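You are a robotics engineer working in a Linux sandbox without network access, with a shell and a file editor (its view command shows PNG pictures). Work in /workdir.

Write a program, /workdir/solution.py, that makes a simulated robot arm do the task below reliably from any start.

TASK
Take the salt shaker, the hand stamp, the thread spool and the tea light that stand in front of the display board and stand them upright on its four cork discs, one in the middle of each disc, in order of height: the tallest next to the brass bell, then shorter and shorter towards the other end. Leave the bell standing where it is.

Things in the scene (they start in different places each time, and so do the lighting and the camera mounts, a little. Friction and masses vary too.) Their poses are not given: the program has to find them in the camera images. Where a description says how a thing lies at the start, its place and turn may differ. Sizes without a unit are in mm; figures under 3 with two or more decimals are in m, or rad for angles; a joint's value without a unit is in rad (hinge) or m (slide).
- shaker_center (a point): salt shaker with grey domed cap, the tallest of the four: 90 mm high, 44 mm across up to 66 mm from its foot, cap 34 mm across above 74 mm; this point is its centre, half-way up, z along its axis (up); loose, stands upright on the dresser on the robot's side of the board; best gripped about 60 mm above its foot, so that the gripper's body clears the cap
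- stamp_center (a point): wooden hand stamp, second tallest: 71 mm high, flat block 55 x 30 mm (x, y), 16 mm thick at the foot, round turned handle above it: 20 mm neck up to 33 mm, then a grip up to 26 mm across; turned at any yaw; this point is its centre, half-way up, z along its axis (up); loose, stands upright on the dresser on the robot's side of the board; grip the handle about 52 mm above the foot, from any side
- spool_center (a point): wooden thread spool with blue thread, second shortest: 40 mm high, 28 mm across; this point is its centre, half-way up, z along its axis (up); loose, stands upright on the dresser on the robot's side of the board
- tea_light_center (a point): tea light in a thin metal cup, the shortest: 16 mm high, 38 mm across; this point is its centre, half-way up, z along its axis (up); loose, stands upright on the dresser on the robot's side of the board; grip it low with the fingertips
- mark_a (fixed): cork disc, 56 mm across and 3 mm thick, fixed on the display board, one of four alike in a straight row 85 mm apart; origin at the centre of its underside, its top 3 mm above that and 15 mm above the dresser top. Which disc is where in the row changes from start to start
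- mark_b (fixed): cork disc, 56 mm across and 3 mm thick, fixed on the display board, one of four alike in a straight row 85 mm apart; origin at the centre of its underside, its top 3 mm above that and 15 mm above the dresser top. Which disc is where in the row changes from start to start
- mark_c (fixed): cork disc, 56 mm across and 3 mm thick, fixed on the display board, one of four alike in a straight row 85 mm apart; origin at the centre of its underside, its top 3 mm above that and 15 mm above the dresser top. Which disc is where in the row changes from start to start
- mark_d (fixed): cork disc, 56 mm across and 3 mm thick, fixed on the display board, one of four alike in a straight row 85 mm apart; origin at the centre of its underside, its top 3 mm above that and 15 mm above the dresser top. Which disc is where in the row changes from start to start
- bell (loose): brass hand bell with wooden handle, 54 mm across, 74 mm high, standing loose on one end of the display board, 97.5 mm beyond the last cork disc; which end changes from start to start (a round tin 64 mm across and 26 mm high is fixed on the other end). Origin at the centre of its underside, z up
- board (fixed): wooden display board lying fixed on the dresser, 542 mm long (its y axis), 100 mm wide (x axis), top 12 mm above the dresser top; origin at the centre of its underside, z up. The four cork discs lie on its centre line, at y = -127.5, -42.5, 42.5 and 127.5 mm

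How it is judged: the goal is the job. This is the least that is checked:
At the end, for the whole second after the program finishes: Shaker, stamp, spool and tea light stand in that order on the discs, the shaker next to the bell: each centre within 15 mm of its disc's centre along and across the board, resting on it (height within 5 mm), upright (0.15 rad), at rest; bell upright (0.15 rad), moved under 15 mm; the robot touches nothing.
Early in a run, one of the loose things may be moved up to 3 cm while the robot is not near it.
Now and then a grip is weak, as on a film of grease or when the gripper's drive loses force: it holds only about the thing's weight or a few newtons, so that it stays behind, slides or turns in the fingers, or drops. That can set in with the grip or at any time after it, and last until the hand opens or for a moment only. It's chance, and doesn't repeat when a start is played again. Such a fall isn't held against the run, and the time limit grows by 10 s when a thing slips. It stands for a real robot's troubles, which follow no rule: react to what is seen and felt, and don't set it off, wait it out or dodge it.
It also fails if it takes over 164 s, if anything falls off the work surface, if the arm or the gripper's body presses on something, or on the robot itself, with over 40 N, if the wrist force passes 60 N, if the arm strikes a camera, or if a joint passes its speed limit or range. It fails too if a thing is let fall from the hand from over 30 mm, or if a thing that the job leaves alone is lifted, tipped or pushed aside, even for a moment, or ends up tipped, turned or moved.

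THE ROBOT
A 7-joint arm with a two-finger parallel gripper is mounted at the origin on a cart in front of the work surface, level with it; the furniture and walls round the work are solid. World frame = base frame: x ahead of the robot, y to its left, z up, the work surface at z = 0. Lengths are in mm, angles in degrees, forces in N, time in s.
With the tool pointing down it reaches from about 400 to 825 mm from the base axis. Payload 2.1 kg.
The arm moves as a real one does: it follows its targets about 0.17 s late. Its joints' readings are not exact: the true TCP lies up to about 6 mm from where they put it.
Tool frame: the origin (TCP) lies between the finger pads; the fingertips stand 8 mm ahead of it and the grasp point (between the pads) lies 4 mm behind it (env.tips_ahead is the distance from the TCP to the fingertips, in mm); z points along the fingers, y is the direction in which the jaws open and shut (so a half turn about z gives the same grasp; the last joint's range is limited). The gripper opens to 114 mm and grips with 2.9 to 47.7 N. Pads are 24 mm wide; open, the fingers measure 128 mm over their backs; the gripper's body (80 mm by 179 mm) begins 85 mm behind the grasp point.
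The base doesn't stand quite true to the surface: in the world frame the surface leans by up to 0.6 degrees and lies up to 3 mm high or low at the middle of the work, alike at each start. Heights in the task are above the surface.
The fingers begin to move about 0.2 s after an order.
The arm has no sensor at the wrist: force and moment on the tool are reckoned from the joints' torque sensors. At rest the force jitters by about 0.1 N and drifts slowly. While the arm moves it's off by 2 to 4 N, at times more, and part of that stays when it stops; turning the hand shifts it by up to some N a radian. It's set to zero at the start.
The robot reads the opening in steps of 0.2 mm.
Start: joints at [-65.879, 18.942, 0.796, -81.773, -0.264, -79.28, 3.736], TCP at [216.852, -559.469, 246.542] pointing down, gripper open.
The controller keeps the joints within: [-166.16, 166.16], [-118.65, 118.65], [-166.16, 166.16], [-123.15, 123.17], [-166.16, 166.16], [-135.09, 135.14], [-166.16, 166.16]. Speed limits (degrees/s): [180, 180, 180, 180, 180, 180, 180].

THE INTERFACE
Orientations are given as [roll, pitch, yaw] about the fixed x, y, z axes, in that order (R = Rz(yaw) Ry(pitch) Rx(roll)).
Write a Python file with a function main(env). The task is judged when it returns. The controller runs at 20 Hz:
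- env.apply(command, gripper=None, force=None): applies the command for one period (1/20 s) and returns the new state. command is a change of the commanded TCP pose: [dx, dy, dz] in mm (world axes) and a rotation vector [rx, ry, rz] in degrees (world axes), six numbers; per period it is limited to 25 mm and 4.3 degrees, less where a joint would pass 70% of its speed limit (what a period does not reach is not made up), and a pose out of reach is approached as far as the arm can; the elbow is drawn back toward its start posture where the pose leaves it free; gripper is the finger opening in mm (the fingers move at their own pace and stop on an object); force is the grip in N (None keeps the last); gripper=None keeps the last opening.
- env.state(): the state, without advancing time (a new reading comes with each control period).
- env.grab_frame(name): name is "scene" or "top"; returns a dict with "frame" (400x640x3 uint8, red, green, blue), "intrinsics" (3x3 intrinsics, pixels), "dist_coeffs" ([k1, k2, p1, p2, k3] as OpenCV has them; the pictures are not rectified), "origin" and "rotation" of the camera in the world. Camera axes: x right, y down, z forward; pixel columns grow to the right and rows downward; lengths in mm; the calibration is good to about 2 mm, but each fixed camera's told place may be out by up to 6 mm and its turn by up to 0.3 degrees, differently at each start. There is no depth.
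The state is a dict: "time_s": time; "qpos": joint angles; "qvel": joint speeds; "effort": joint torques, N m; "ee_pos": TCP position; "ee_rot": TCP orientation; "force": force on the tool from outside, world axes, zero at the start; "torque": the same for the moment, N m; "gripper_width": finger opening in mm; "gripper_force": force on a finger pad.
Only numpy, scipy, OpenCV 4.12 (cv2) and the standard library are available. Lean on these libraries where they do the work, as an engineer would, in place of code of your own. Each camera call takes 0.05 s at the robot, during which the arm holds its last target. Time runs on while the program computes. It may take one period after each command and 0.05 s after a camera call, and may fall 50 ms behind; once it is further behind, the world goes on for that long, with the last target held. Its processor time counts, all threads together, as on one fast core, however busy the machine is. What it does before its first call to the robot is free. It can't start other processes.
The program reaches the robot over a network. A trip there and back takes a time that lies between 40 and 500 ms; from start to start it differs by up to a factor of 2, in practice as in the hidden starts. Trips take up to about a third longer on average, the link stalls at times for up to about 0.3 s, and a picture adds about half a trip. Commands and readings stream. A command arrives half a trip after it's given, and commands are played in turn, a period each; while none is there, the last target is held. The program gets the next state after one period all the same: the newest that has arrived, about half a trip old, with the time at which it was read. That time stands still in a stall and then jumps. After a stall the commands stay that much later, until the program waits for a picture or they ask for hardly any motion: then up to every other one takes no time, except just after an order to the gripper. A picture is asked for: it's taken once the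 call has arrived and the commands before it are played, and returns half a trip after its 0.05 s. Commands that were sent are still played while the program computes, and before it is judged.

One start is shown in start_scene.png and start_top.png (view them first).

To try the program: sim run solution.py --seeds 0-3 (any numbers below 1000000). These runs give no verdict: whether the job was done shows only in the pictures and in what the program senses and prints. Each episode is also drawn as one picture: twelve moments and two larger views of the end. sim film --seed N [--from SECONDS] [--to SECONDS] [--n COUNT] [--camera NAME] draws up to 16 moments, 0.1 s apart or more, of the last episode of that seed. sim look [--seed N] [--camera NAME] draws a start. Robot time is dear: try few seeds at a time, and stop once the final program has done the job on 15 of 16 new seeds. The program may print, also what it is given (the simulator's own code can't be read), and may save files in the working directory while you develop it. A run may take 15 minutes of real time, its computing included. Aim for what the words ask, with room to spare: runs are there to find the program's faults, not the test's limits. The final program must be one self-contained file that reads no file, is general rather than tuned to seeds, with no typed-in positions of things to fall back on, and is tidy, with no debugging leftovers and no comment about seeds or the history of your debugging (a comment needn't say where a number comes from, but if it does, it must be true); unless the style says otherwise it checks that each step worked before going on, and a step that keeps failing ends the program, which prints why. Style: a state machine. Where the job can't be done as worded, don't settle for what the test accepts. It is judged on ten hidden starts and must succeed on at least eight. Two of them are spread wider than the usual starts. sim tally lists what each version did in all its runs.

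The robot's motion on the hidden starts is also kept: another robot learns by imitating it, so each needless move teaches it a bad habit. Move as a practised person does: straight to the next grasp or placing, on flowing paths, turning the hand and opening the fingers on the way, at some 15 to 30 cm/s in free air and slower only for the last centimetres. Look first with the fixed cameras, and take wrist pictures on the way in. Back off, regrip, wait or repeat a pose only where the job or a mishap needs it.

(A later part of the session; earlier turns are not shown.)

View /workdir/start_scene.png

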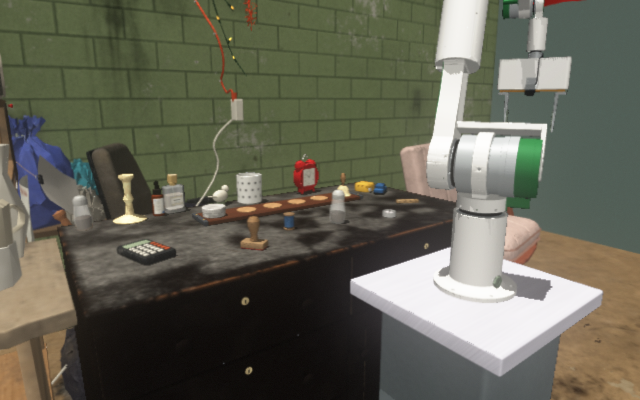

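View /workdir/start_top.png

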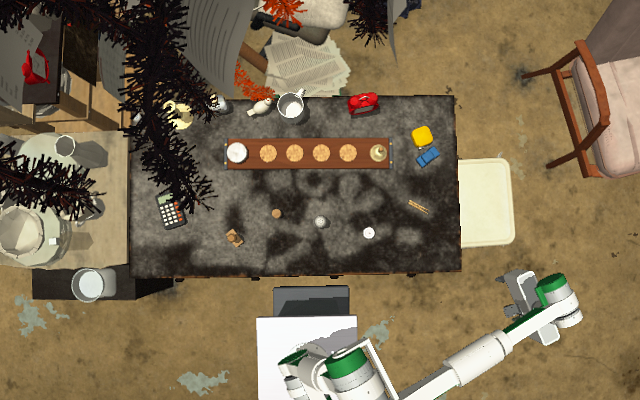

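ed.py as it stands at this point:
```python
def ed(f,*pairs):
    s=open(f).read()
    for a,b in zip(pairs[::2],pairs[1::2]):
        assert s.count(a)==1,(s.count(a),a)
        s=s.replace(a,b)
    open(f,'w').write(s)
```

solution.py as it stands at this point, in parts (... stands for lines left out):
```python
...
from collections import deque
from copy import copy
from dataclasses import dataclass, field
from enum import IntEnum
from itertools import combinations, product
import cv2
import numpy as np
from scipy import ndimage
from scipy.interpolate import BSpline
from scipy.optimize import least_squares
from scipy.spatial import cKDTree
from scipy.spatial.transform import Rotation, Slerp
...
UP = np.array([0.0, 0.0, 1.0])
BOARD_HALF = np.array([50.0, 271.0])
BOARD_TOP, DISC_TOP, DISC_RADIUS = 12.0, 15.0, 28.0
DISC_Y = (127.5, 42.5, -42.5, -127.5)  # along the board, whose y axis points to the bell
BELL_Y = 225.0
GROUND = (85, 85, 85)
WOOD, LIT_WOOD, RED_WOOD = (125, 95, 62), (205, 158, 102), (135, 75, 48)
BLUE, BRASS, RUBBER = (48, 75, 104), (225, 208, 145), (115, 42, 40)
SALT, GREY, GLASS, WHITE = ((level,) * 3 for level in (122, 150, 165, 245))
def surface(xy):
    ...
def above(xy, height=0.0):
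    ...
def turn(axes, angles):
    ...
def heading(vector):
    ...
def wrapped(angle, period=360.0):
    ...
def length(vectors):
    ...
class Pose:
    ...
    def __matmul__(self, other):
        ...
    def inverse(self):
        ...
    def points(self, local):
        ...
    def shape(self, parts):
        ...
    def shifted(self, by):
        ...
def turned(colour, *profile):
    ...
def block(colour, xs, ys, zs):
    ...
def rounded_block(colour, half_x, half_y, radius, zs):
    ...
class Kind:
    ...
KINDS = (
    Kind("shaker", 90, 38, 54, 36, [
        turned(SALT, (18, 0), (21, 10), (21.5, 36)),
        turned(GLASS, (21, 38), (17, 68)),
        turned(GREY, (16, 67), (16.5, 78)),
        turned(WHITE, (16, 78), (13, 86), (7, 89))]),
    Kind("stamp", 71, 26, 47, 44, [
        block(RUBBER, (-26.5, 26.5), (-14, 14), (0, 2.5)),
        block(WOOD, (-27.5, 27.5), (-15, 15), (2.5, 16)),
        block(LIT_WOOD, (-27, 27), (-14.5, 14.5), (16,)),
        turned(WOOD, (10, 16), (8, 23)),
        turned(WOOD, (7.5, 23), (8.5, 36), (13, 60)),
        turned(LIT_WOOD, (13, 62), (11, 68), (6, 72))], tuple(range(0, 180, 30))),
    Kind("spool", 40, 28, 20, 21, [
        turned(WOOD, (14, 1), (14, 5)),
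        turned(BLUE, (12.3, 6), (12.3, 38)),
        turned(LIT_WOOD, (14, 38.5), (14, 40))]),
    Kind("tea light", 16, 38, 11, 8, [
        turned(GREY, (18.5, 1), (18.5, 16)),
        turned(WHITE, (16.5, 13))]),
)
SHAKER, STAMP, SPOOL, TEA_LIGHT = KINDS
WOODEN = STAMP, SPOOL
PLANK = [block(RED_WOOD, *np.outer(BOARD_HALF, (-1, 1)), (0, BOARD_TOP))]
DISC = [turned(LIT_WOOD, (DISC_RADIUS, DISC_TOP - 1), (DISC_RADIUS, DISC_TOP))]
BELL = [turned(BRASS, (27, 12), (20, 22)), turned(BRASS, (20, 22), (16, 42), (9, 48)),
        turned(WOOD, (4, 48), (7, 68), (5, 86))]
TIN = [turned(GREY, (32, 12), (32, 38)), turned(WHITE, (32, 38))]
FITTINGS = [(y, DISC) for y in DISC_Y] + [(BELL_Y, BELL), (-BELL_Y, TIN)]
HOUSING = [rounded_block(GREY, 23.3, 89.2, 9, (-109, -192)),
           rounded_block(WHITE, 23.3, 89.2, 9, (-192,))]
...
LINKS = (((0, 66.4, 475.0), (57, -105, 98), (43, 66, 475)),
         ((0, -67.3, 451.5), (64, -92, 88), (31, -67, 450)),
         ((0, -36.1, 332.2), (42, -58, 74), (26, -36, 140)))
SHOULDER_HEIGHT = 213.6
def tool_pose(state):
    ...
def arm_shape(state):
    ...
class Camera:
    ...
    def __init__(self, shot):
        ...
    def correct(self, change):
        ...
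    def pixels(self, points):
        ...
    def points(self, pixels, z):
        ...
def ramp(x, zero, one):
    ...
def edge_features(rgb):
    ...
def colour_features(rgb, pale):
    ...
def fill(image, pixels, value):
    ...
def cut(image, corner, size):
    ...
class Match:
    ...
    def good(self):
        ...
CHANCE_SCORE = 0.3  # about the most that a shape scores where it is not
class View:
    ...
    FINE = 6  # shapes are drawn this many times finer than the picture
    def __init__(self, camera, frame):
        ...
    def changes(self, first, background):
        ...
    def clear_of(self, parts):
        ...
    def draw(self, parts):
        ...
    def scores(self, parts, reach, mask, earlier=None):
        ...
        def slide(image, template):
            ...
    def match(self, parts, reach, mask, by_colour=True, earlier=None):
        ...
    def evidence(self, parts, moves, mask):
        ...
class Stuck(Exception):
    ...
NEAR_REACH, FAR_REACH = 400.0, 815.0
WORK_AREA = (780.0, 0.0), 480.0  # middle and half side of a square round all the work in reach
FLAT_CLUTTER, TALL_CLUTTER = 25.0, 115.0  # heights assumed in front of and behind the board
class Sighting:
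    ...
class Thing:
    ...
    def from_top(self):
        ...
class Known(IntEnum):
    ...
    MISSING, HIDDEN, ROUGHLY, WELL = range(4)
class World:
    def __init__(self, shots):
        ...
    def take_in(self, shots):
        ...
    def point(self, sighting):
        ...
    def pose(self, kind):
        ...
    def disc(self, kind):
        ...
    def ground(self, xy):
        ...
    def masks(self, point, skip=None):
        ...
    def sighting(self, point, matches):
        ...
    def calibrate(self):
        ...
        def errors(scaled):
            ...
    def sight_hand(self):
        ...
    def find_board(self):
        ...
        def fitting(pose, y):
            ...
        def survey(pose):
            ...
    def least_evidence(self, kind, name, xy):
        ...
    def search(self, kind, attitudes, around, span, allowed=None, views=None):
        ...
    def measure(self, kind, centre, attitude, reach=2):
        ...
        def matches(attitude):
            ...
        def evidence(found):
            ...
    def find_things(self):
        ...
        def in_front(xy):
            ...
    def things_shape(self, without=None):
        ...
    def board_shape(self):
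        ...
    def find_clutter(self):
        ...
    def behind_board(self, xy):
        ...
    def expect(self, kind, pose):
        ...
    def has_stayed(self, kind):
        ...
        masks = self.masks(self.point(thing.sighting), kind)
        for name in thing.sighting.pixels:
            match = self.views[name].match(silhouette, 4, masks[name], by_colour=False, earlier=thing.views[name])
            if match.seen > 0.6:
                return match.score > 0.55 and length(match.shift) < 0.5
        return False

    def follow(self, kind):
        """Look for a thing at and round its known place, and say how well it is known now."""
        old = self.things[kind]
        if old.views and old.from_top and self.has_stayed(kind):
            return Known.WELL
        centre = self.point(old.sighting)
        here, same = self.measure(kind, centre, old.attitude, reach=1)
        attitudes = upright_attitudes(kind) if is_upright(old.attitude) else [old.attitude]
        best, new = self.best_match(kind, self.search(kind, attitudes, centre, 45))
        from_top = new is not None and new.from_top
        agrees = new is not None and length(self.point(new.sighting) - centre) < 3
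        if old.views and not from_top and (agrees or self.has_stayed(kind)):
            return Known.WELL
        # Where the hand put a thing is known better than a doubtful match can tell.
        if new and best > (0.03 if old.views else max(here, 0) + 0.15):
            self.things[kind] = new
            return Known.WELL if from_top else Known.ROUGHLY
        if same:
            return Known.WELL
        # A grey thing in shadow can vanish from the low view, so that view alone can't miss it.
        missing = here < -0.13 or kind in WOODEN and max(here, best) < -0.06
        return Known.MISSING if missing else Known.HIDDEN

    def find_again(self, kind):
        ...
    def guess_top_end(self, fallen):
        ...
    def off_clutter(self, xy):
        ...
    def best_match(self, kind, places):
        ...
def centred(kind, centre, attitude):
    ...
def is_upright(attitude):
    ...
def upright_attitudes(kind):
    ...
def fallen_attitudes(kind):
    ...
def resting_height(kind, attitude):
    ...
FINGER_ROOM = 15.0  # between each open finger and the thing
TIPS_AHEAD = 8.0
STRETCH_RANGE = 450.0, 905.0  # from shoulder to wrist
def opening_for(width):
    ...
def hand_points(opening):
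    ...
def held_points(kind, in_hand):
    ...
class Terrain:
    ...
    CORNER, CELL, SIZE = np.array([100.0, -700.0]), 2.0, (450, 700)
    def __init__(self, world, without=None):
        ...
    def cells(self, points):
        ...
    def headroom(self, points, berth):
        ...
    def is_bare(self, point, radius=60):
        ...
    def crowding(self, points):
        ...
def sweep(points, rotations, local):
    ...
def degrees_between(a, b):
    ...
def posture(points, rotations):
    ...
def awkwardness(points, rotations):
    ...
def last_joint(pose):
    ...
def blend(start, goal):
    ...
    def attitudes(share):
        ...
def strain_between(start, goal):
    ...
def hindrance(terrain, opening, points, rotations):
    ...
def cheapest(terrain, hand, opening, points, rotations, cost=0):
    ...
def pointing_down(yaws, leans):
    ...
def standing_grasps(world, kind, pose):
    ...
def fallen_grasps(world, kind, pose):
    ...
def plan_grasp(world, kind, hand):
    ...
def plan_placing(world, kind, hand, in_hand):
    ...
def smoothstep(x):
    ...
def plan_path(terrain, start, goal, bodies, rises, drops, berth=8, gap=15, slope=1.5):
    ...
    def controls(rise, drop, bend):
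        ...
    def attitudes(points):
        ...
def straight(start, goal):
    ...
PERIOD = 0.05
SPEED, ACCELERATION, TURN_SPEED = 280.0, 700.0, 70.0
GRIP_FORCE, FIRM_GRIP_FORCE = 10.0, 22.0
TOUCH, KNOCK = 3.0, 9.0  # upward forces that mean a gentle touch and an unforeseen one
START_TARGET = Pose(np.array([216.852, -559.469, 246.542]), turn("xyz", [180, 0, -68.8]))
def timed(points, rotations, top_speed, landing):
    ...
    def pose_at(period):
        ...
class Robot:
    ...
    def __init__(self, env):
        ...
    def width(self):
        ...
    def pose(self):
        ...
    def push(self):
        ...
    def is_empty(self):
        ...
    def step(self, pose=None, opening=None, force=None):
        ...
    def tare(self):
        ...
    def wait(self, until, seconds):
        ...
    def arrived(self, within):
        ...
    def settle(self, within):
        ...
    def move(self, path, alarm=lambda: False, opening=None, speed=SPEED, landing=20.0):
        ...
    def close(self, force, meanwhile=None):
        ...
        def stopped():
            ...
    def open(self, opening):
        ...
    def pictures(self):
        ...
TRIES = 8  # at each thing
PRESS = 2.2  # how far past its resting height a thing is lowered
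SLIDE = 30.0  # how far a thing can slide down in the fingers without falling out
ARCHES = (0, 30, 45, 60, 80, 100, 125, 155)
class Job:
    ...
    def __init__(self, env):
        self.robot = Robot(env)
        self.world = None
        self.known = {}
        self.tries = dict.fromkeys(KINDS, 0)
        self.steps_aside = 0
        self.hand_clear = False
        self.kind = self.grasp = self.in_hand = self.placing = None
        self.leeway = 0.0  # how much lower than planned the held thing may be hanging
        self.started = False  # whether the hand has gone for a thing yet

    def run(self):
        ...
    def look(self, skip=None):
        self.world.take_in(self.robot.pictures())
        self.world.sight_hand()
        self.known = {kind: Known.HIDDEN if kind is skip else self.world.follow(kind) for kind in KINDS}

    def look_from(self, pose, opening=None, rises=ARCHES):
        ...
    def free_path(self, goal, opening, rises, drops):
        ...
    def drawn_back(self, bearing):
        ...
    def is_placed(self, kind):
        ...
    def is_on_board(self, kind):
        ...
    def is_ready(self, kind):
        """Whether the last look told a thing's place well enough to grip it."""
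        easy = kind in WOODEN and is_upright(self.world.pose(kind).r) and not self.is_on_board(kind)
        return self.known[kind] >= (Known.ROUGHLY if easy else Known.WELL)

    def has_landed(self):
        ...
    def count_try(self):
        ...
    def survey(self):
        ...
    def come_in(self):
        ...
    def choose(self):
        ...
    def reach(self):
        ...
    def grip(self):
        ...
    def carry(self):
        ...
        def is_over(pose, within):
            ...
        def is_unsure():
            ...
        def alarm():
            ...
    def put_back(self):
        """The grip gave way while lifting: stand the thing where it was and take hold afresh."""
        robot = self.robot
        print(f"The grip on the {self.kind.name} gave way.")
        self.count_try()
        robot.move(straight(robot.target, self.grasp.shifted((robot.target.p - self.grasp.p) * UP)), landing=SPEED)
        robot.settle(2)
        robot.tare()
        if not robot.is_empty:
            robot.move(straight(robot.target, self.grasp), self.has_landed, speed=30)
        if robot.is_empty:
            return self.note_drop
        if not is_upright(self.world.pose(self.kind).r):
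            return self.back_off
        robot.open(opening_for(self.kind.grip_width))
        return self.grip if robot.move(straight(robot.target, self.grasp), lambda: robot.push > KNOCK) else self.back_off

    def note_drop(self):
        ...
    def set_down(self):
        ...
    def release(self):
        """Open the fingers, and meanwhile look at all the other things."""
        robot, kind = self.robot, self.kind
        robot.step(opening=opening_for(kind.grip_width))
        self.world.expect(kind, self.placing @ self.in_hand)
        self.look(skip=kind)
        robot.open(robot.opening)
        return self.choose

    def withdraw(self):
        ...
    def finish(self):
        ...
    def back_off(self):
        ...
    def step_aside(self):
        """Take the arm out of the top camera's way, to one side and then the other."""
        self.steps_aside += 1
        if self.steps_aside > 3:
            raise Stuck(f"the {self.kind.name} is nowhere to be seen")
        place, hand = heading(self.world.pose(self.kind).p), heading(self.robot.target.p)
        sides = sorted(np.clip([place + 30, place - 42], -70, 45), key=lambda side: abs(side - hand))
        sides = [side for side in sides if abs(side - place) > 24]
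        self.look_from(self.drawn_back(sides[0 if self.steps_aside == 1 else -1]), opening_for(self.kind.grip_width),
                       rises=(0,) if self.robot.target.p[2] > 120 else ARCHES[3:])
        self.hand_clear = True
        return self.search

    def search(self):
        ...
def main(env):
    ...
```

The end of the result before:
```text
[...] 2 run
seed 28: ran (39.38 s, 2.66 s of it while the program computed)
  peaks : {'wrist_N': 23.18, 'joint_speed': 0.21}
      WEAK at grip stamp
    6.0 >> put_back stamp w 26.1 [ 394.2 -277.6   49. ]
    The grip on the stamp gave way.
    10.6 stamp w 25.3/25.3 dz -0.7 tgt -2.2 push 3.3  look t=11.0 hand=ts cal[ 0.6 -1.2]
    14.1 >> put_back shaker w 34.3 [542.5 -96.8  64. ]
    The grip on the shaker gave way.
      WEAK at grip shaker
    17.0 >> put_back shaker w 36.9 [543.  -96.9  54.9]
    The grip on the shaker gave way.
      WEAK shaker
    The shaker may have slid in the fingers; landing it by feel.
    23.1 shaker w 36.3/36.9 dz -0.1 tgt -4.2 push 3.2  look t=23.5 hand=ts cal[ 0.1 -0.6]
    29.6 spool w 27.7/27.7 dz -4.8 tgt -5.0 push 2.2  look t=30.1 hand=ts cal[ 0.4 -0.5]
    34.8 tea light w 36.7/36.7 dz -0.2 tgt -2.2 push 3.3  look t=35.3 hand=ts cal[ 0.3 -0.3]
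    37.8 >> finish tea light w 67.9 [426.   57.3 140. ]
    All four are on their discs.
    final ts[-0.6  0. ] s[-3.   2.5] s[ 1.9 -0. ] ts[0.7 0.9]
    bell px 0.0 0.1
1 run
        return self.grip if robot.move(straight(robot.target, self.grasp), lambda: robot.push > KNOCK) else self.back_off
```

```bash
cd /workdir; python3 - <<'E'
from ed import ed
ed('p3.py',"        return self.grip if robot.move(straight(robot.target, self.grasp), lambda: robot.push > KNOCK) else self.back_off\n",
"        unhindered = robot.move(straight(robot.target, self.grasp), lambda: robot.push > KNOCK)\n        return self.grip if unhindered else self.back_off\n",
"        self.known = {}\n","        self.known = {}\n        self.settled = set()  # things seen well after a placing, with no mishap since\n",
"self.world.follow(kind) for kind in KINDS}","self.world.follow(kind, kind in self.settled)\n                      for kind in KINDS}",
'''well enough to grip it."""
''','''well enough to grip it."""
        if self.known[kind] is Known.HIDDEN:
            return kind in self.settled
''',"Whether the last look told a thing's place well","Whether a thing's place is known well",
"        robot.open(robot.opening)\n","        self.settled |= {other for other in KINDS if self.known[other] is Known.WELL}\n        robot.open(robot.opening)\n",
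"        self.steps_aside += 1\n","        self.settled.clear()\n        self.steps_aside += 1\n")
ed('p2.py',"def follow(self, kind):","def follow(self, kind, settled):",
'''and say how well it is known now."""''','''and say how well it is known now.

        For a settled thing, or one that the hand put down, it takes more to believe that it has moved.
        """''',
"""        # Where the hand put a thing is known better than a doubtful match can tell.
        if new and best > (0.03 if old.views else max(here, 0) + 0.15):""","""        needed = max(here, 0) + 0.15 if not old.views else 0.15 if settled else 0.03
        if new and best > needed:""")
E
cat p1.py p2.py p3.py > solution.py; awk 'length>120' solution.py; python3 -m pyflakes solution.py 2>&1 | head -5
cat > sheet.py <<'E'
import cv2,glob,sys,os,numpy as np
rows=[]
for s in sys.argv[1:]:
    im=cv2.imread(max(glob.glob(f'pics/film_*_{s}.png'),key=os.path.getmtime))[675:]
    c=np.hstack([cv2.resize(im[105:190,175:405],None,fx=4,fy=4,interpolation=2),cv2.resize(im[145:230,750:980],None,fx=4,fy=4,interpolation=2)])
    c=(255*(c/255)**.7).astype(np.uint8); cv2.putText(c,s,(3,22),0,.8,(0,255,255),2); rows.append(c)
cv2.imwrite('m.png',np.vstack(rows))
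E
sim run solution.py --seeds 1000-1003 | sed 's/(forces[^)]*)//' | grep -v drawn; python3 sheet.py 1000 1001 1002 1003
```

View /workdir/m.png

```text
seed 1000: ran (28.32 s, 2.52 s of it while the program computed)
  peaks : {'wrist_N': 9.53, 'joint_speed': 0.29}
  printed:
    All four are on their discs.
seed 1001: ran (31.43 s, 2.84 s of it while the program computed)
  peaks : {'wrist_N': 8.07, 'joint_speed': 0.24}
  printed:
    All four are on their discs.
seed 1002: ran (33.65 s, 2.85 s of it while the program computed)
  peaks : {'wrist_N': 8.02, 'joint_speed': 0.24}
  printed:
    All four are on their discs.
seed 1003: ran (41.5 s, 2.6 s of it while the program computed)
  peaks : {'wrist_N': 20.49, 'joint_speed': 0.24}
  printed:
    The grip on the shaker gave way.
    The grip on the stamp gave way.
    All four are on their discs.
4 run
```

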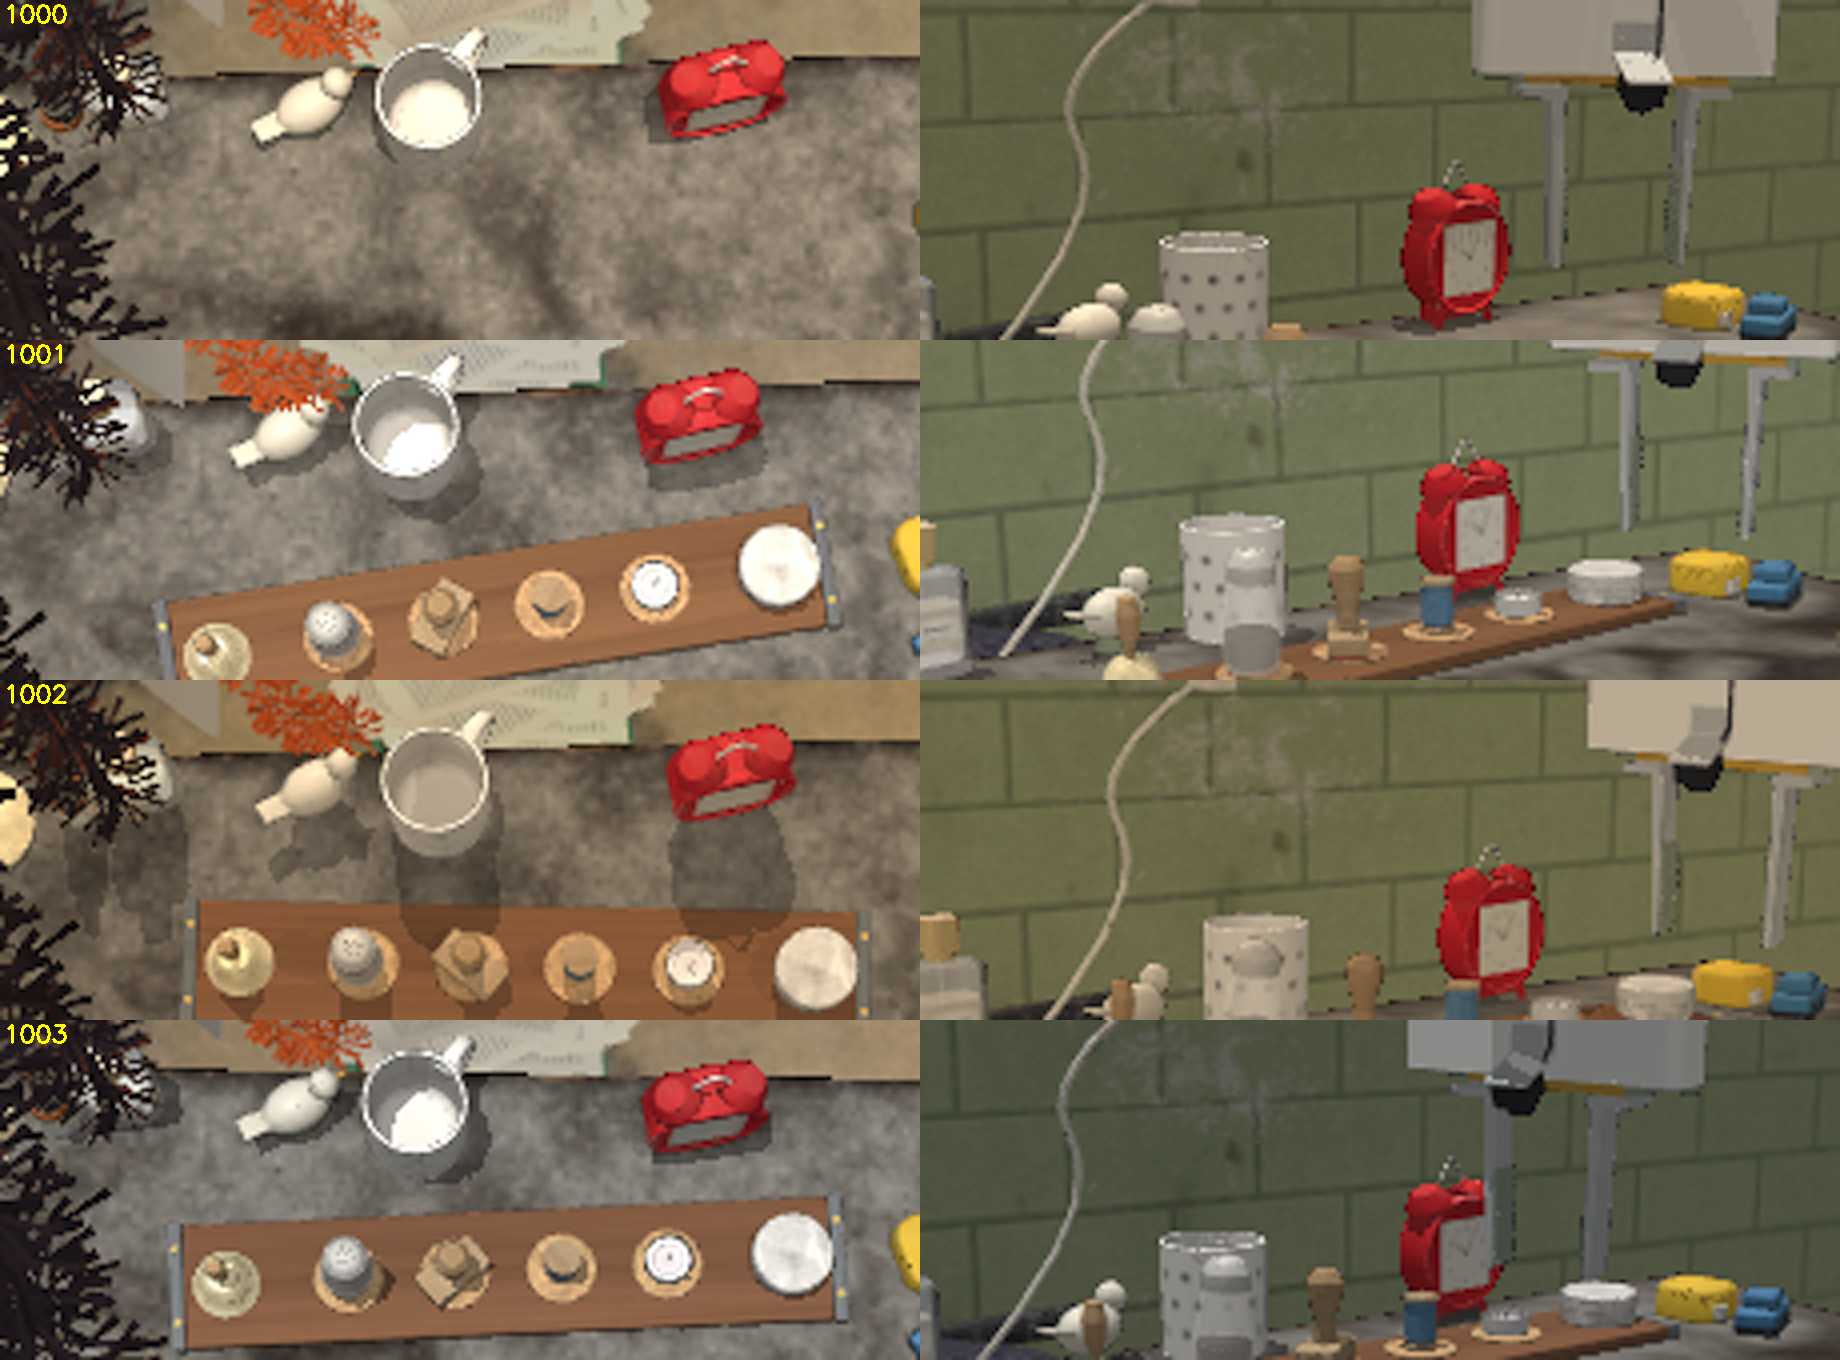

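```bash
cd /workdir; for r in 1004-1009 1010-1015; do sim run solution.py --seeds $r | sed 's/(forces[^)]*)//' | grep -vE "drawn|printed"; done
cat > sheet.py <<'E'
import cv2,glob,sys,os,numpy as np
rows=[]
for s in sys.argv[1:]:
    im=cv2.imread(max(glob.glob(f'pics/film_*_{s}.png'),key=os.path.getmtime))[675:]; b,g,r=cv2.split(im.astype(float)+1)
    m=((g/r>.42)&(g/r<.6)&(b/r<.42)&(b/r>.2)&(r>35)).astype(np.uint8); cs=[]
    for (x0,x1,y0,y1,dy) in((170,410,140,240,0),(750,980,200,290,-12)):
        n,l,st,c=cv2.connectedComponentsWithStats(cv2.morphologyEx(m[y0:y1,x0:x1],cv2.MORPH_CLOSE,np.ones((5,5)))); k=1+st[1:,4].argmax()
        cs.append(cv2.resize(cv2.getRectSubPix(im,(184,70),(float(x0+st[k,0]+st[k,2]//2)+.5,float(y0+st[k,1]+st[k,3]//2+dy)+.5)),None,fx=2.5,fy=2.5,interpolation=2))
    c=(255*(np.hstack(cs)/255)**.75).astype(np.uint8); cv2.putText(c,s,(3,18),0,.6,(0,255,255),2); rows.append(c)
cv2.imwrite('m.png',np.vstack([np.hstack(rows[i:i+2]) for i in range(0,len(rows),2)]))
E
python3 sheet.py $(seq 1000 1015); sim tally | tail -4 | cut -c1-400
```

View /workdir/m.png

```text
seed 1004: ran (32.55 s, 2.6 s of it while the program computed)
  peaks : {'wrist_N': 7.08, 'joint_speed': 0.21}
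    All four are on their discs.
seed 1005: ran (31.02 s, 2.67 s of it while the program computed)
  peaks : {'wrist_N': 9.3, 'joint_speed': 0.35}
    All four are on their discs.
seed 1006: ran (41.46 s, 2.95 s of it while the program computed)
  peaks : {'wrist_N': 9.3, 'joint_speed': 0.37}
    The fingers did not close properly on the spool.
    The grip on the spool gave way.
    All four are on their discs.
seed 1007: ran (30.64 s, 2.22 s of it while the program computed)
  peaks : {'wrist_N': 9.94, 'joint_speed': 0.24}
    All four are on their discs.
seed 1008: ran (34.49 s, 2.53 s of it while the program computed)
  peaks : {'wrist_N': 11.61, 'joint_speed': 0.21}
    The spool may have slid in the fingers; landing it by feel.
    All four are on their discs.
seed 1009: ran (32.07 s, 2.67 s of it while the program computed)
  peaks : {'wrist_N': 7.34, 'joint_speed': 0.21}
    All four are on their discs.
6 run
seed 1010: ran (30.77 s, 2.57 s of it while the program computed)
  peaks : {'wrist_N': 6.42, 'joint_speed': 0.22}
    All four are on their discs.
seed 1011: ran (31.9 s, 2.92 s of it while the program computed)
  peaks : {'wrist_N': 6.46, 'joint_speed': 0.24}
    All four are on their discs.
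seed 1012: ran (30.92 s, 2.74 s of it while the program computed)
  peaks : {'wrist_N': 6.41, 'joint_speed': 0.29}
    All four are on their discs.
seed 1013: ran (33.9 s, 2.88 s of it while the program computed)
  peaks : {'wrist_N': 6.71, 'joint_speed': 0.31}
    All four are on their discs.
seed 1014: ran (39.36 s, 2.82 s of it while the program computed)
  peaks : {'wrist_N': 20.42, 'joint_speed': 0.23}
    The shaker may have slid in the fingers; landing it by feel.
    The grip on the stamp gave way.
    All four are on their discs.
seed 1015: ran (30.87 s, 2.76 s of it while the program computed)
  peaks : {'wrist_N': 8.24, 'joint_speed': 0.38}
    All four are on their discs.
6 run
version 18, dev.py: 1 runs, on seeds 51; peak wrist force 42 N, highest fall 0 mm, largest shift of a thing to be left alone 0 mm
version 19, dev.py: 2 runs, on seeds 49-50; peak wrist force 10 N, highest fall 0 mm, largest shift of a thing to be left alone 0 mm
version 20, dev.py: 1 runs, on seeds 28; peak wrist force 23 N, highest fall 0 mm, largest shift of a thing to be left alone 0 mm
version 21, solution.py as it stands: 16 runs, on seeds 1000-1015; peak wrist force 20 N, highest fall 0 mm, largest shift of a thing to be left alone 0 mm
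```

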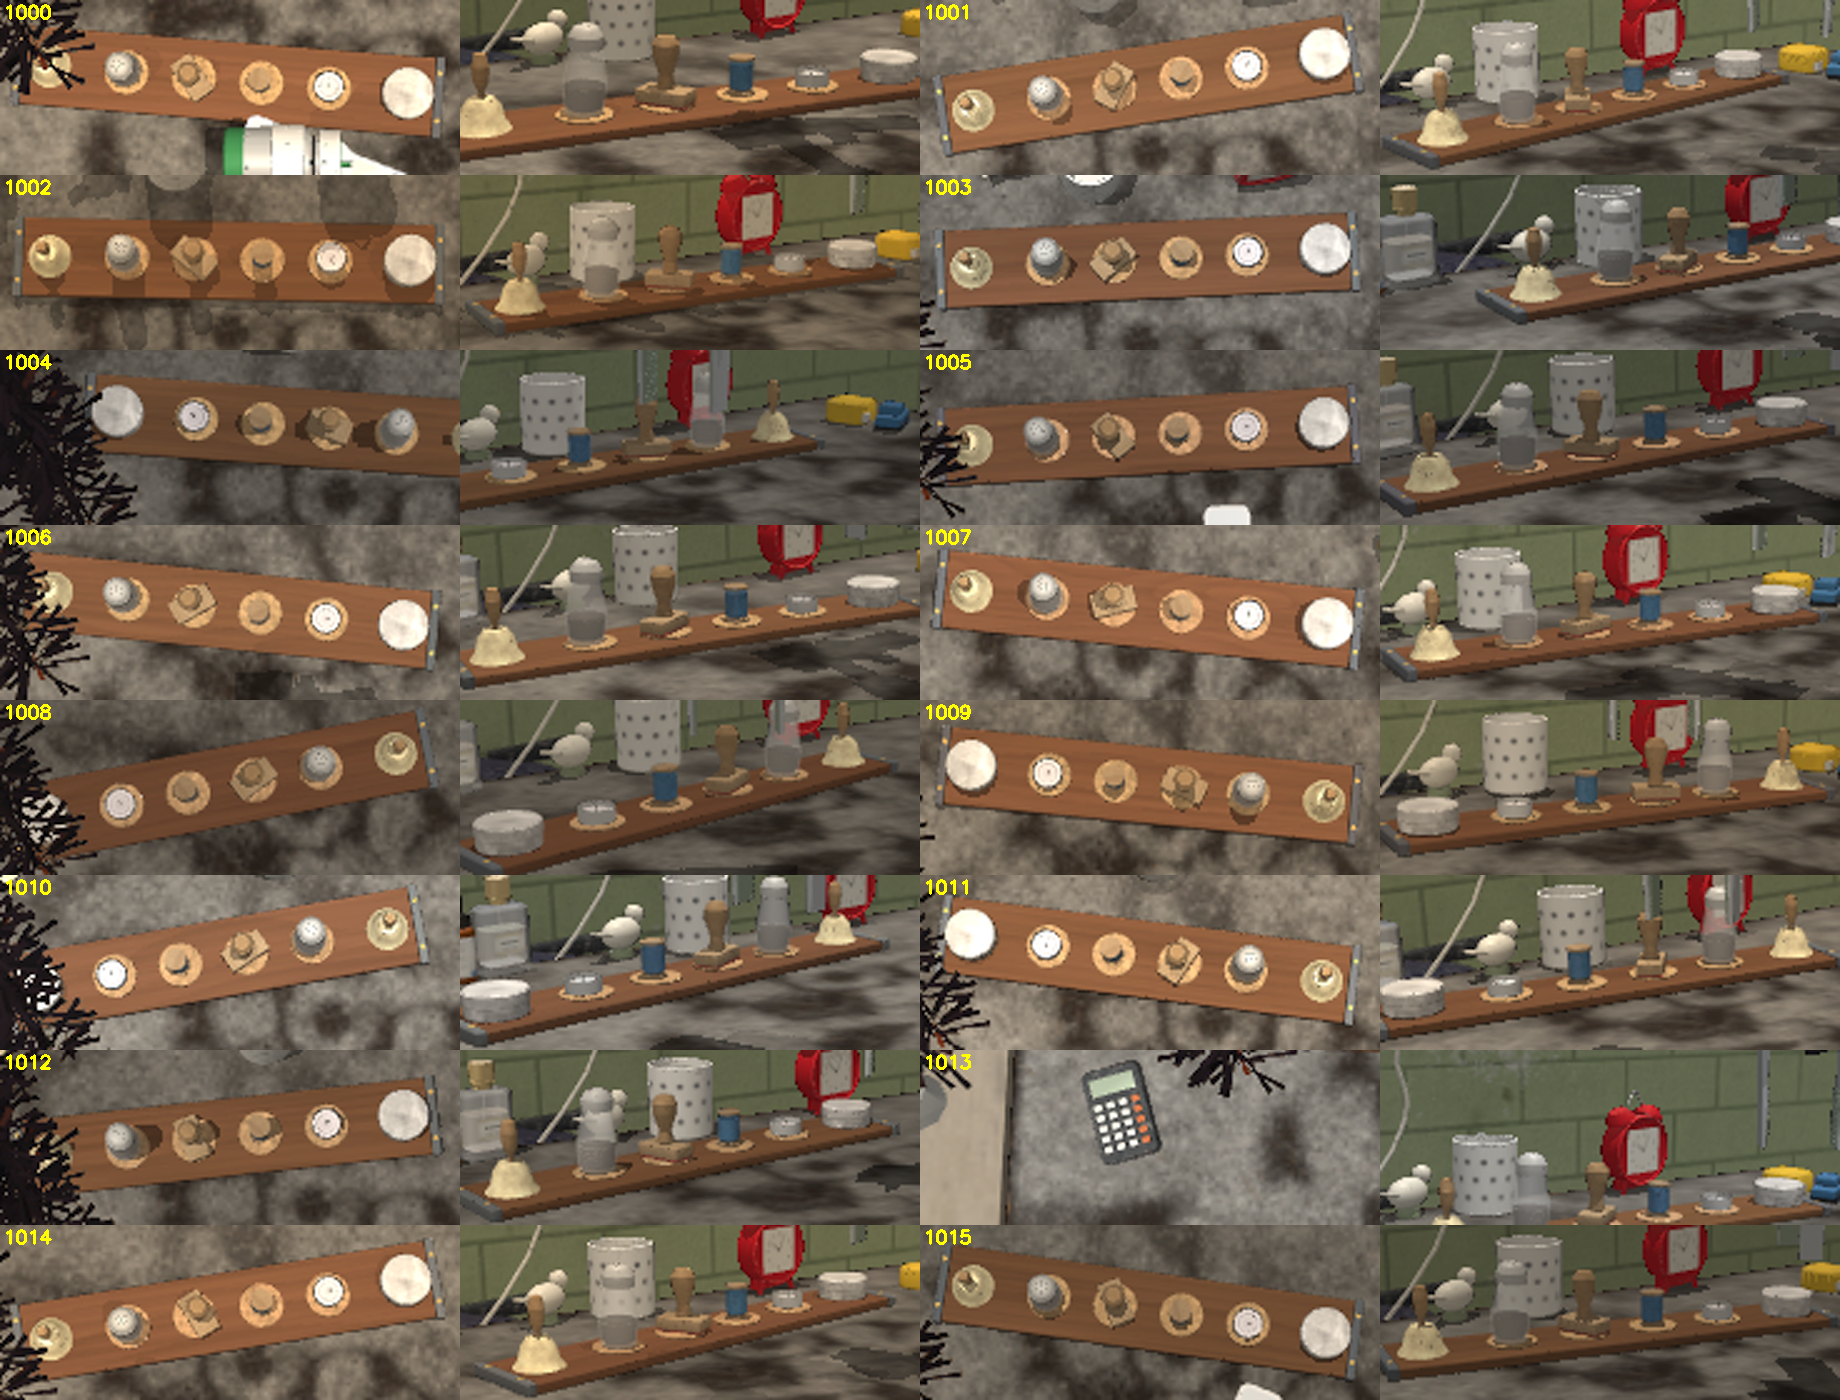

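```bash
cd /workdir; sim film --seed 1006 --from 2.5 --to 10 --n 16 --camera scene; python3 - <<'E'
import cv2,glob,os,numpy as np
g=lambda p:cv2.imread(max(glob.glob(p),key=os.path.getmtime))
cv2.imwrite('m0.png',(255*(cv2.resize(g('pics/film_*_1013.png')[755:975,100:1050],None,fx=2,fy=2,interpolation=2)/255)**.75).astype(np.uint8))
im=g('pics/part_*_1006.png'); c=[cv2.resize(im[225*(i//4)+75:225*(i//4)+150,300*(i%4)+110:300*(i%4)+230],None,fx=3.8,fy=3.8,interpolation=2) for i in range(16)]
cv2.imwrite('m.png',(255*(np.vstack([np.hstack(c[i:i+4]) for i in range(0,16,4)])/255)**.7).astype(np.uint8))
E
sim tally | cut -c1-260; grep -niE "seed|debug|pickle|open\(" solution.py
```

View /workdir/m0.png

View /workdir/m.png

```text
picture: /workdir/pics/part_6_1006.png
versions 1-9: 91 runs
version 10, dev.py: 8 runs, on seeds 7,9,11,20,27,45,55-56; peak wrist force 12 N, highest fall 0 mm, largest shift of a thing to be left alone 0 mm
version 11, dev.py: 1 runs, on seeds 28; peak wrist force 8 N, highest fall 0 mm, largest shift of a thing to be left alone 0 mm
version 12, dev.py: 2 runs, on seeds 30,35; peak wrist force 27 N, highest fall 7 mm, largest shift of a thing to be left alone 13 mm
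version 13, dev.py: 2 runs, on seeds 36,38; peak wrist force 6 N, highest fall 9 mm, largest shift of a thing to be left alone 0 mm
version 14, dev.py: 2 runs, on seeds 39,41; peak wrist force 7 N, highest fall 23 mm, largest shift of a thing to be left alone 0 mm
version 15, dev.py: 1 runs, on seeds 38; peak wrist force 16 N, highest fall 10 mm, largest shift of a thing to be left alone 0 mm
version 16, dev.py: 2 runs, on seeds 42,51; peak wrist force 41 N, highest fall 3 mm, largest shift of a thing to be left alone 0 mm
version 17, dev.py: 1 runs, on seeds 38; peak wrist force 22 N, highest fall 8 mm, largest shift of a thing to be left alone 0 mm
version 18, dev.py: 1 runs, on seeds 51; peak wrist force 42 N, highest fall 0 mm, largest shift of a thing to be left alone 0 mm
version 19, dev.py: 2 runs, on seeds 49-50; peak wrist force 10 N, highest fall 0 mm, largest shift of a thing to be left alone 0 mm
version 20, dev.py: 1 runs, on seeds 28; peak wrist force 23 N, highest fall 0 mm, largest shift of a thing to be left alone 0 mm
version 21, solution.py as it stands: 16 runs, on seeds 1000-1015; peak wrist force 20 N, highest fall 0 mm, largest shift of a thing to be left alone 0 mm
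1104:    def open(self, opening):
1315:        robot.open(opening_for(self.kind.grip_width))
1348:        robot.open(robot.opening)
```

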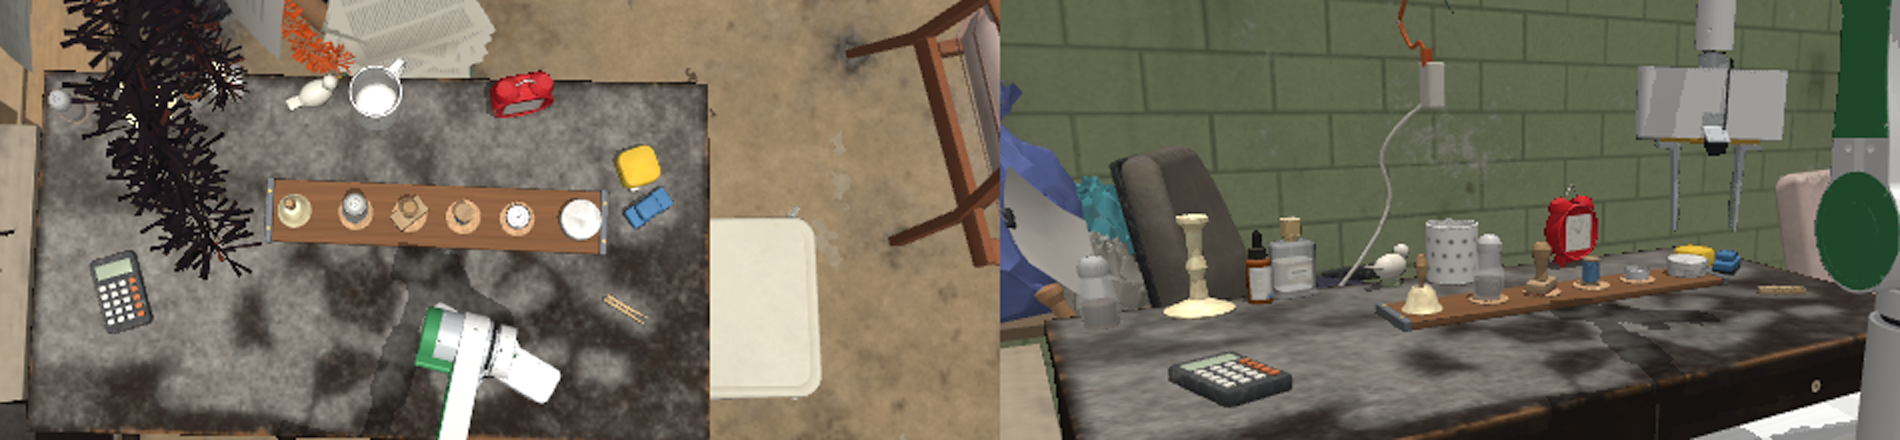

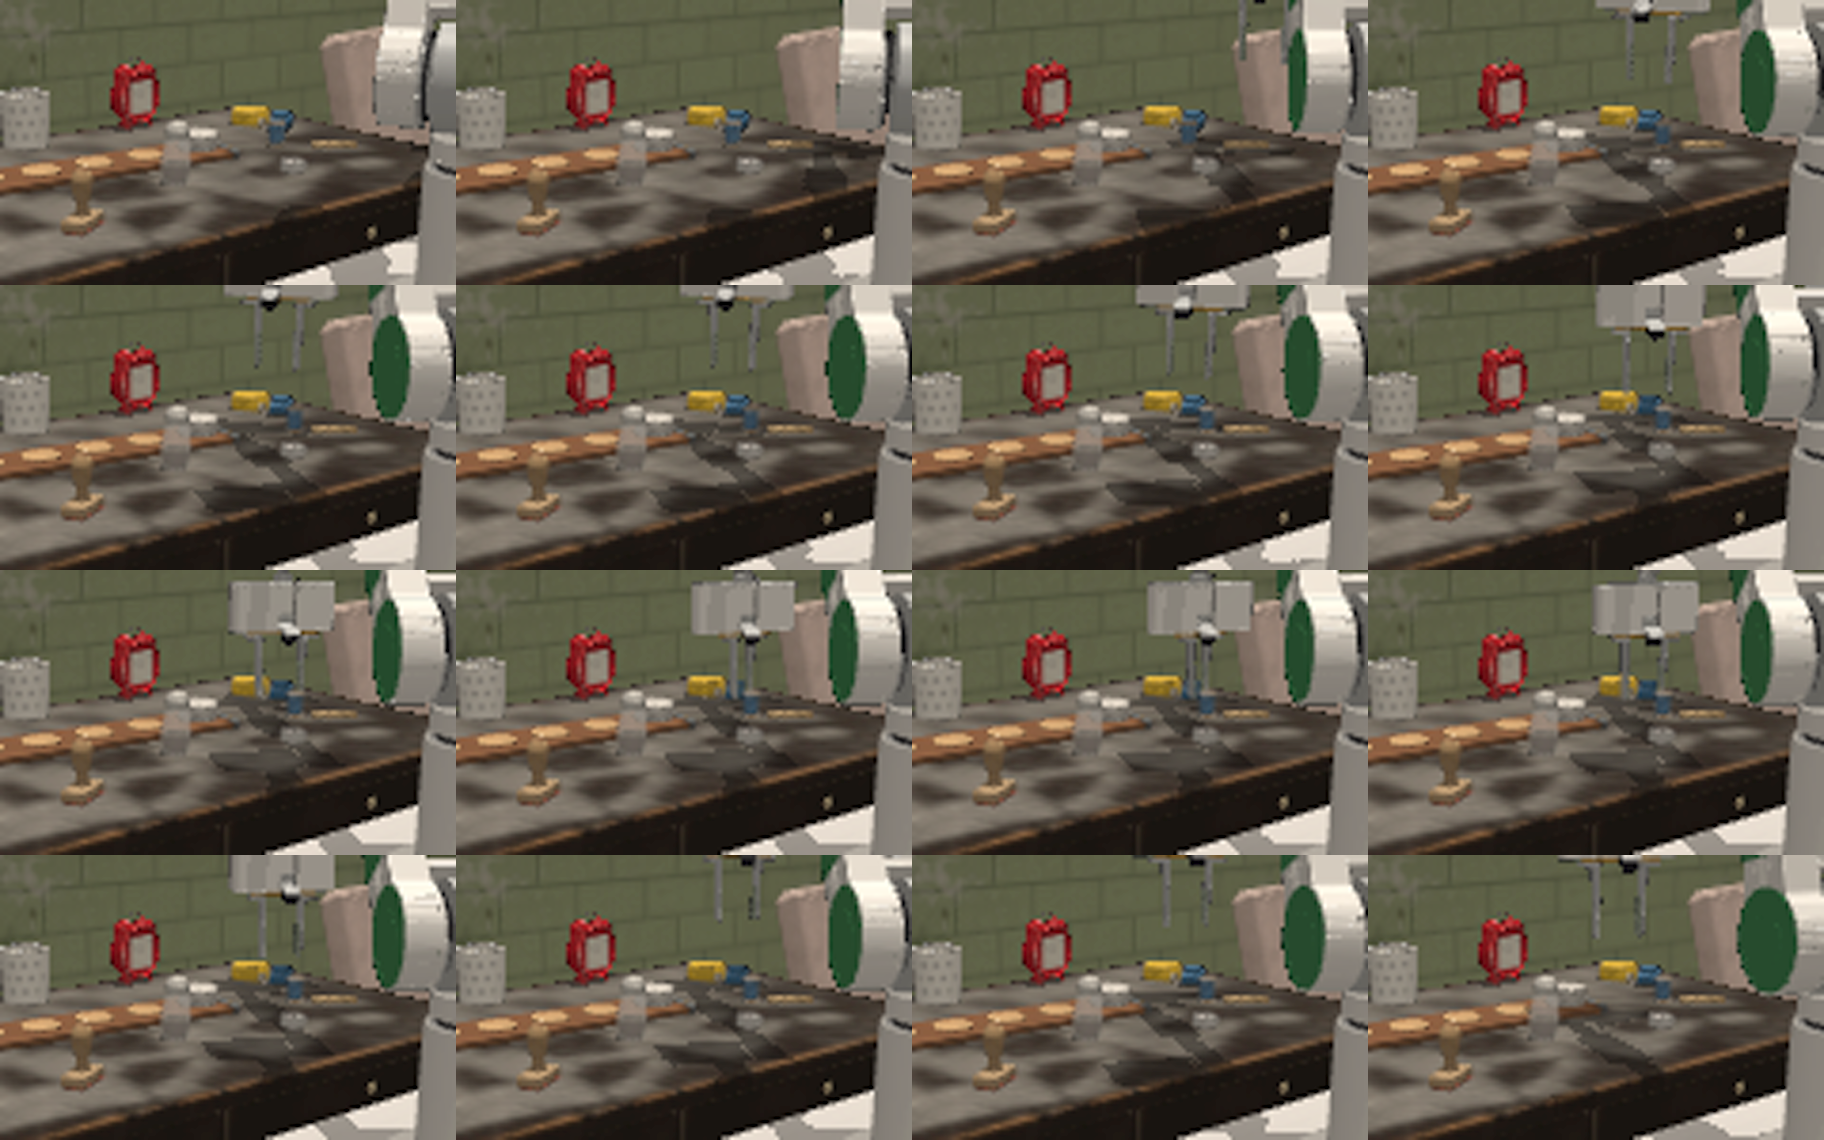

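```bash
cd /workdir && python3 -c "import ast;ast.parse(open('solution.py').read());print('parses')" && wc -l solution.py && sim tally | tail -15
```

```text
parses
1402 solution.py
versions 1-9: 91 runs
version 10, dev.py: 8 runs, on seeds 7,9,11,20,27,45,55-56; peak wrist force 12 N, highest fall 0 mm, largest shift of a thing to be left alone 0 mm
version 11, dev.py: 1 runs, on seeds 28; peak wrist force 8 N, highest fall 0 mm, largest shift of a thing to be left alone 0 mm
version 12, dev.py: 2 runs, on seeds 30,35; peak wrist force 27 N, highest fall 7 mm, largest shift of a thing to be left alone 13 mm
version 13, dev.py: 2 runs, on seeds 36,38; peak wrist force 6 N, highest fall 9 mm, largest shift of a thing to be left alone 0 mm
version 14, dev.py: 2 runs, on seeds 39,41; peak wrist force 7 N, highest fall 23 mm, largest shift of a thing to be left alone 0 mm
version 15, dev.py: 1 runs, on seeds 38; peak wrist force 16 N, highest fall 10 mm, largest shift of a thing to be left alone 0 mm
version 16, dev.py: 2 runs, on seeds 42,51; peak wrist force 41 N, highest fall 3 mm, largest shift of a thing to be left alone 0 mm
version 17, dev.py: 1 runs, on seeds 38; peak wrist force 22 N, highest fall 8 mm, largest shift of a thing to be left alone 0 mm
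version 18, dev.py: 1 runs, on seeds 51; peak wrist force 42 N, highest fall 0 mm, largest shift of a thing to be left alone 0 mm
version 19, dev.py: 2 runs, on seeds 49-50; peak wrist force 10 N, highest fall 0 mm, largest shift of a thing to be left alone 0 mm
version 20, dev.py: 1 runs, on seeds 28; peak wrist force 23 N, highest fall 0 mm, largest shift of a thing to be left alone 0 mm
version 21, solution.py as it stands: 16 runs, on seeds 1000-1015; peak wrist force 20 N, highest fall 0 mm, largest shift of a thing to be left alone 0 mm
```

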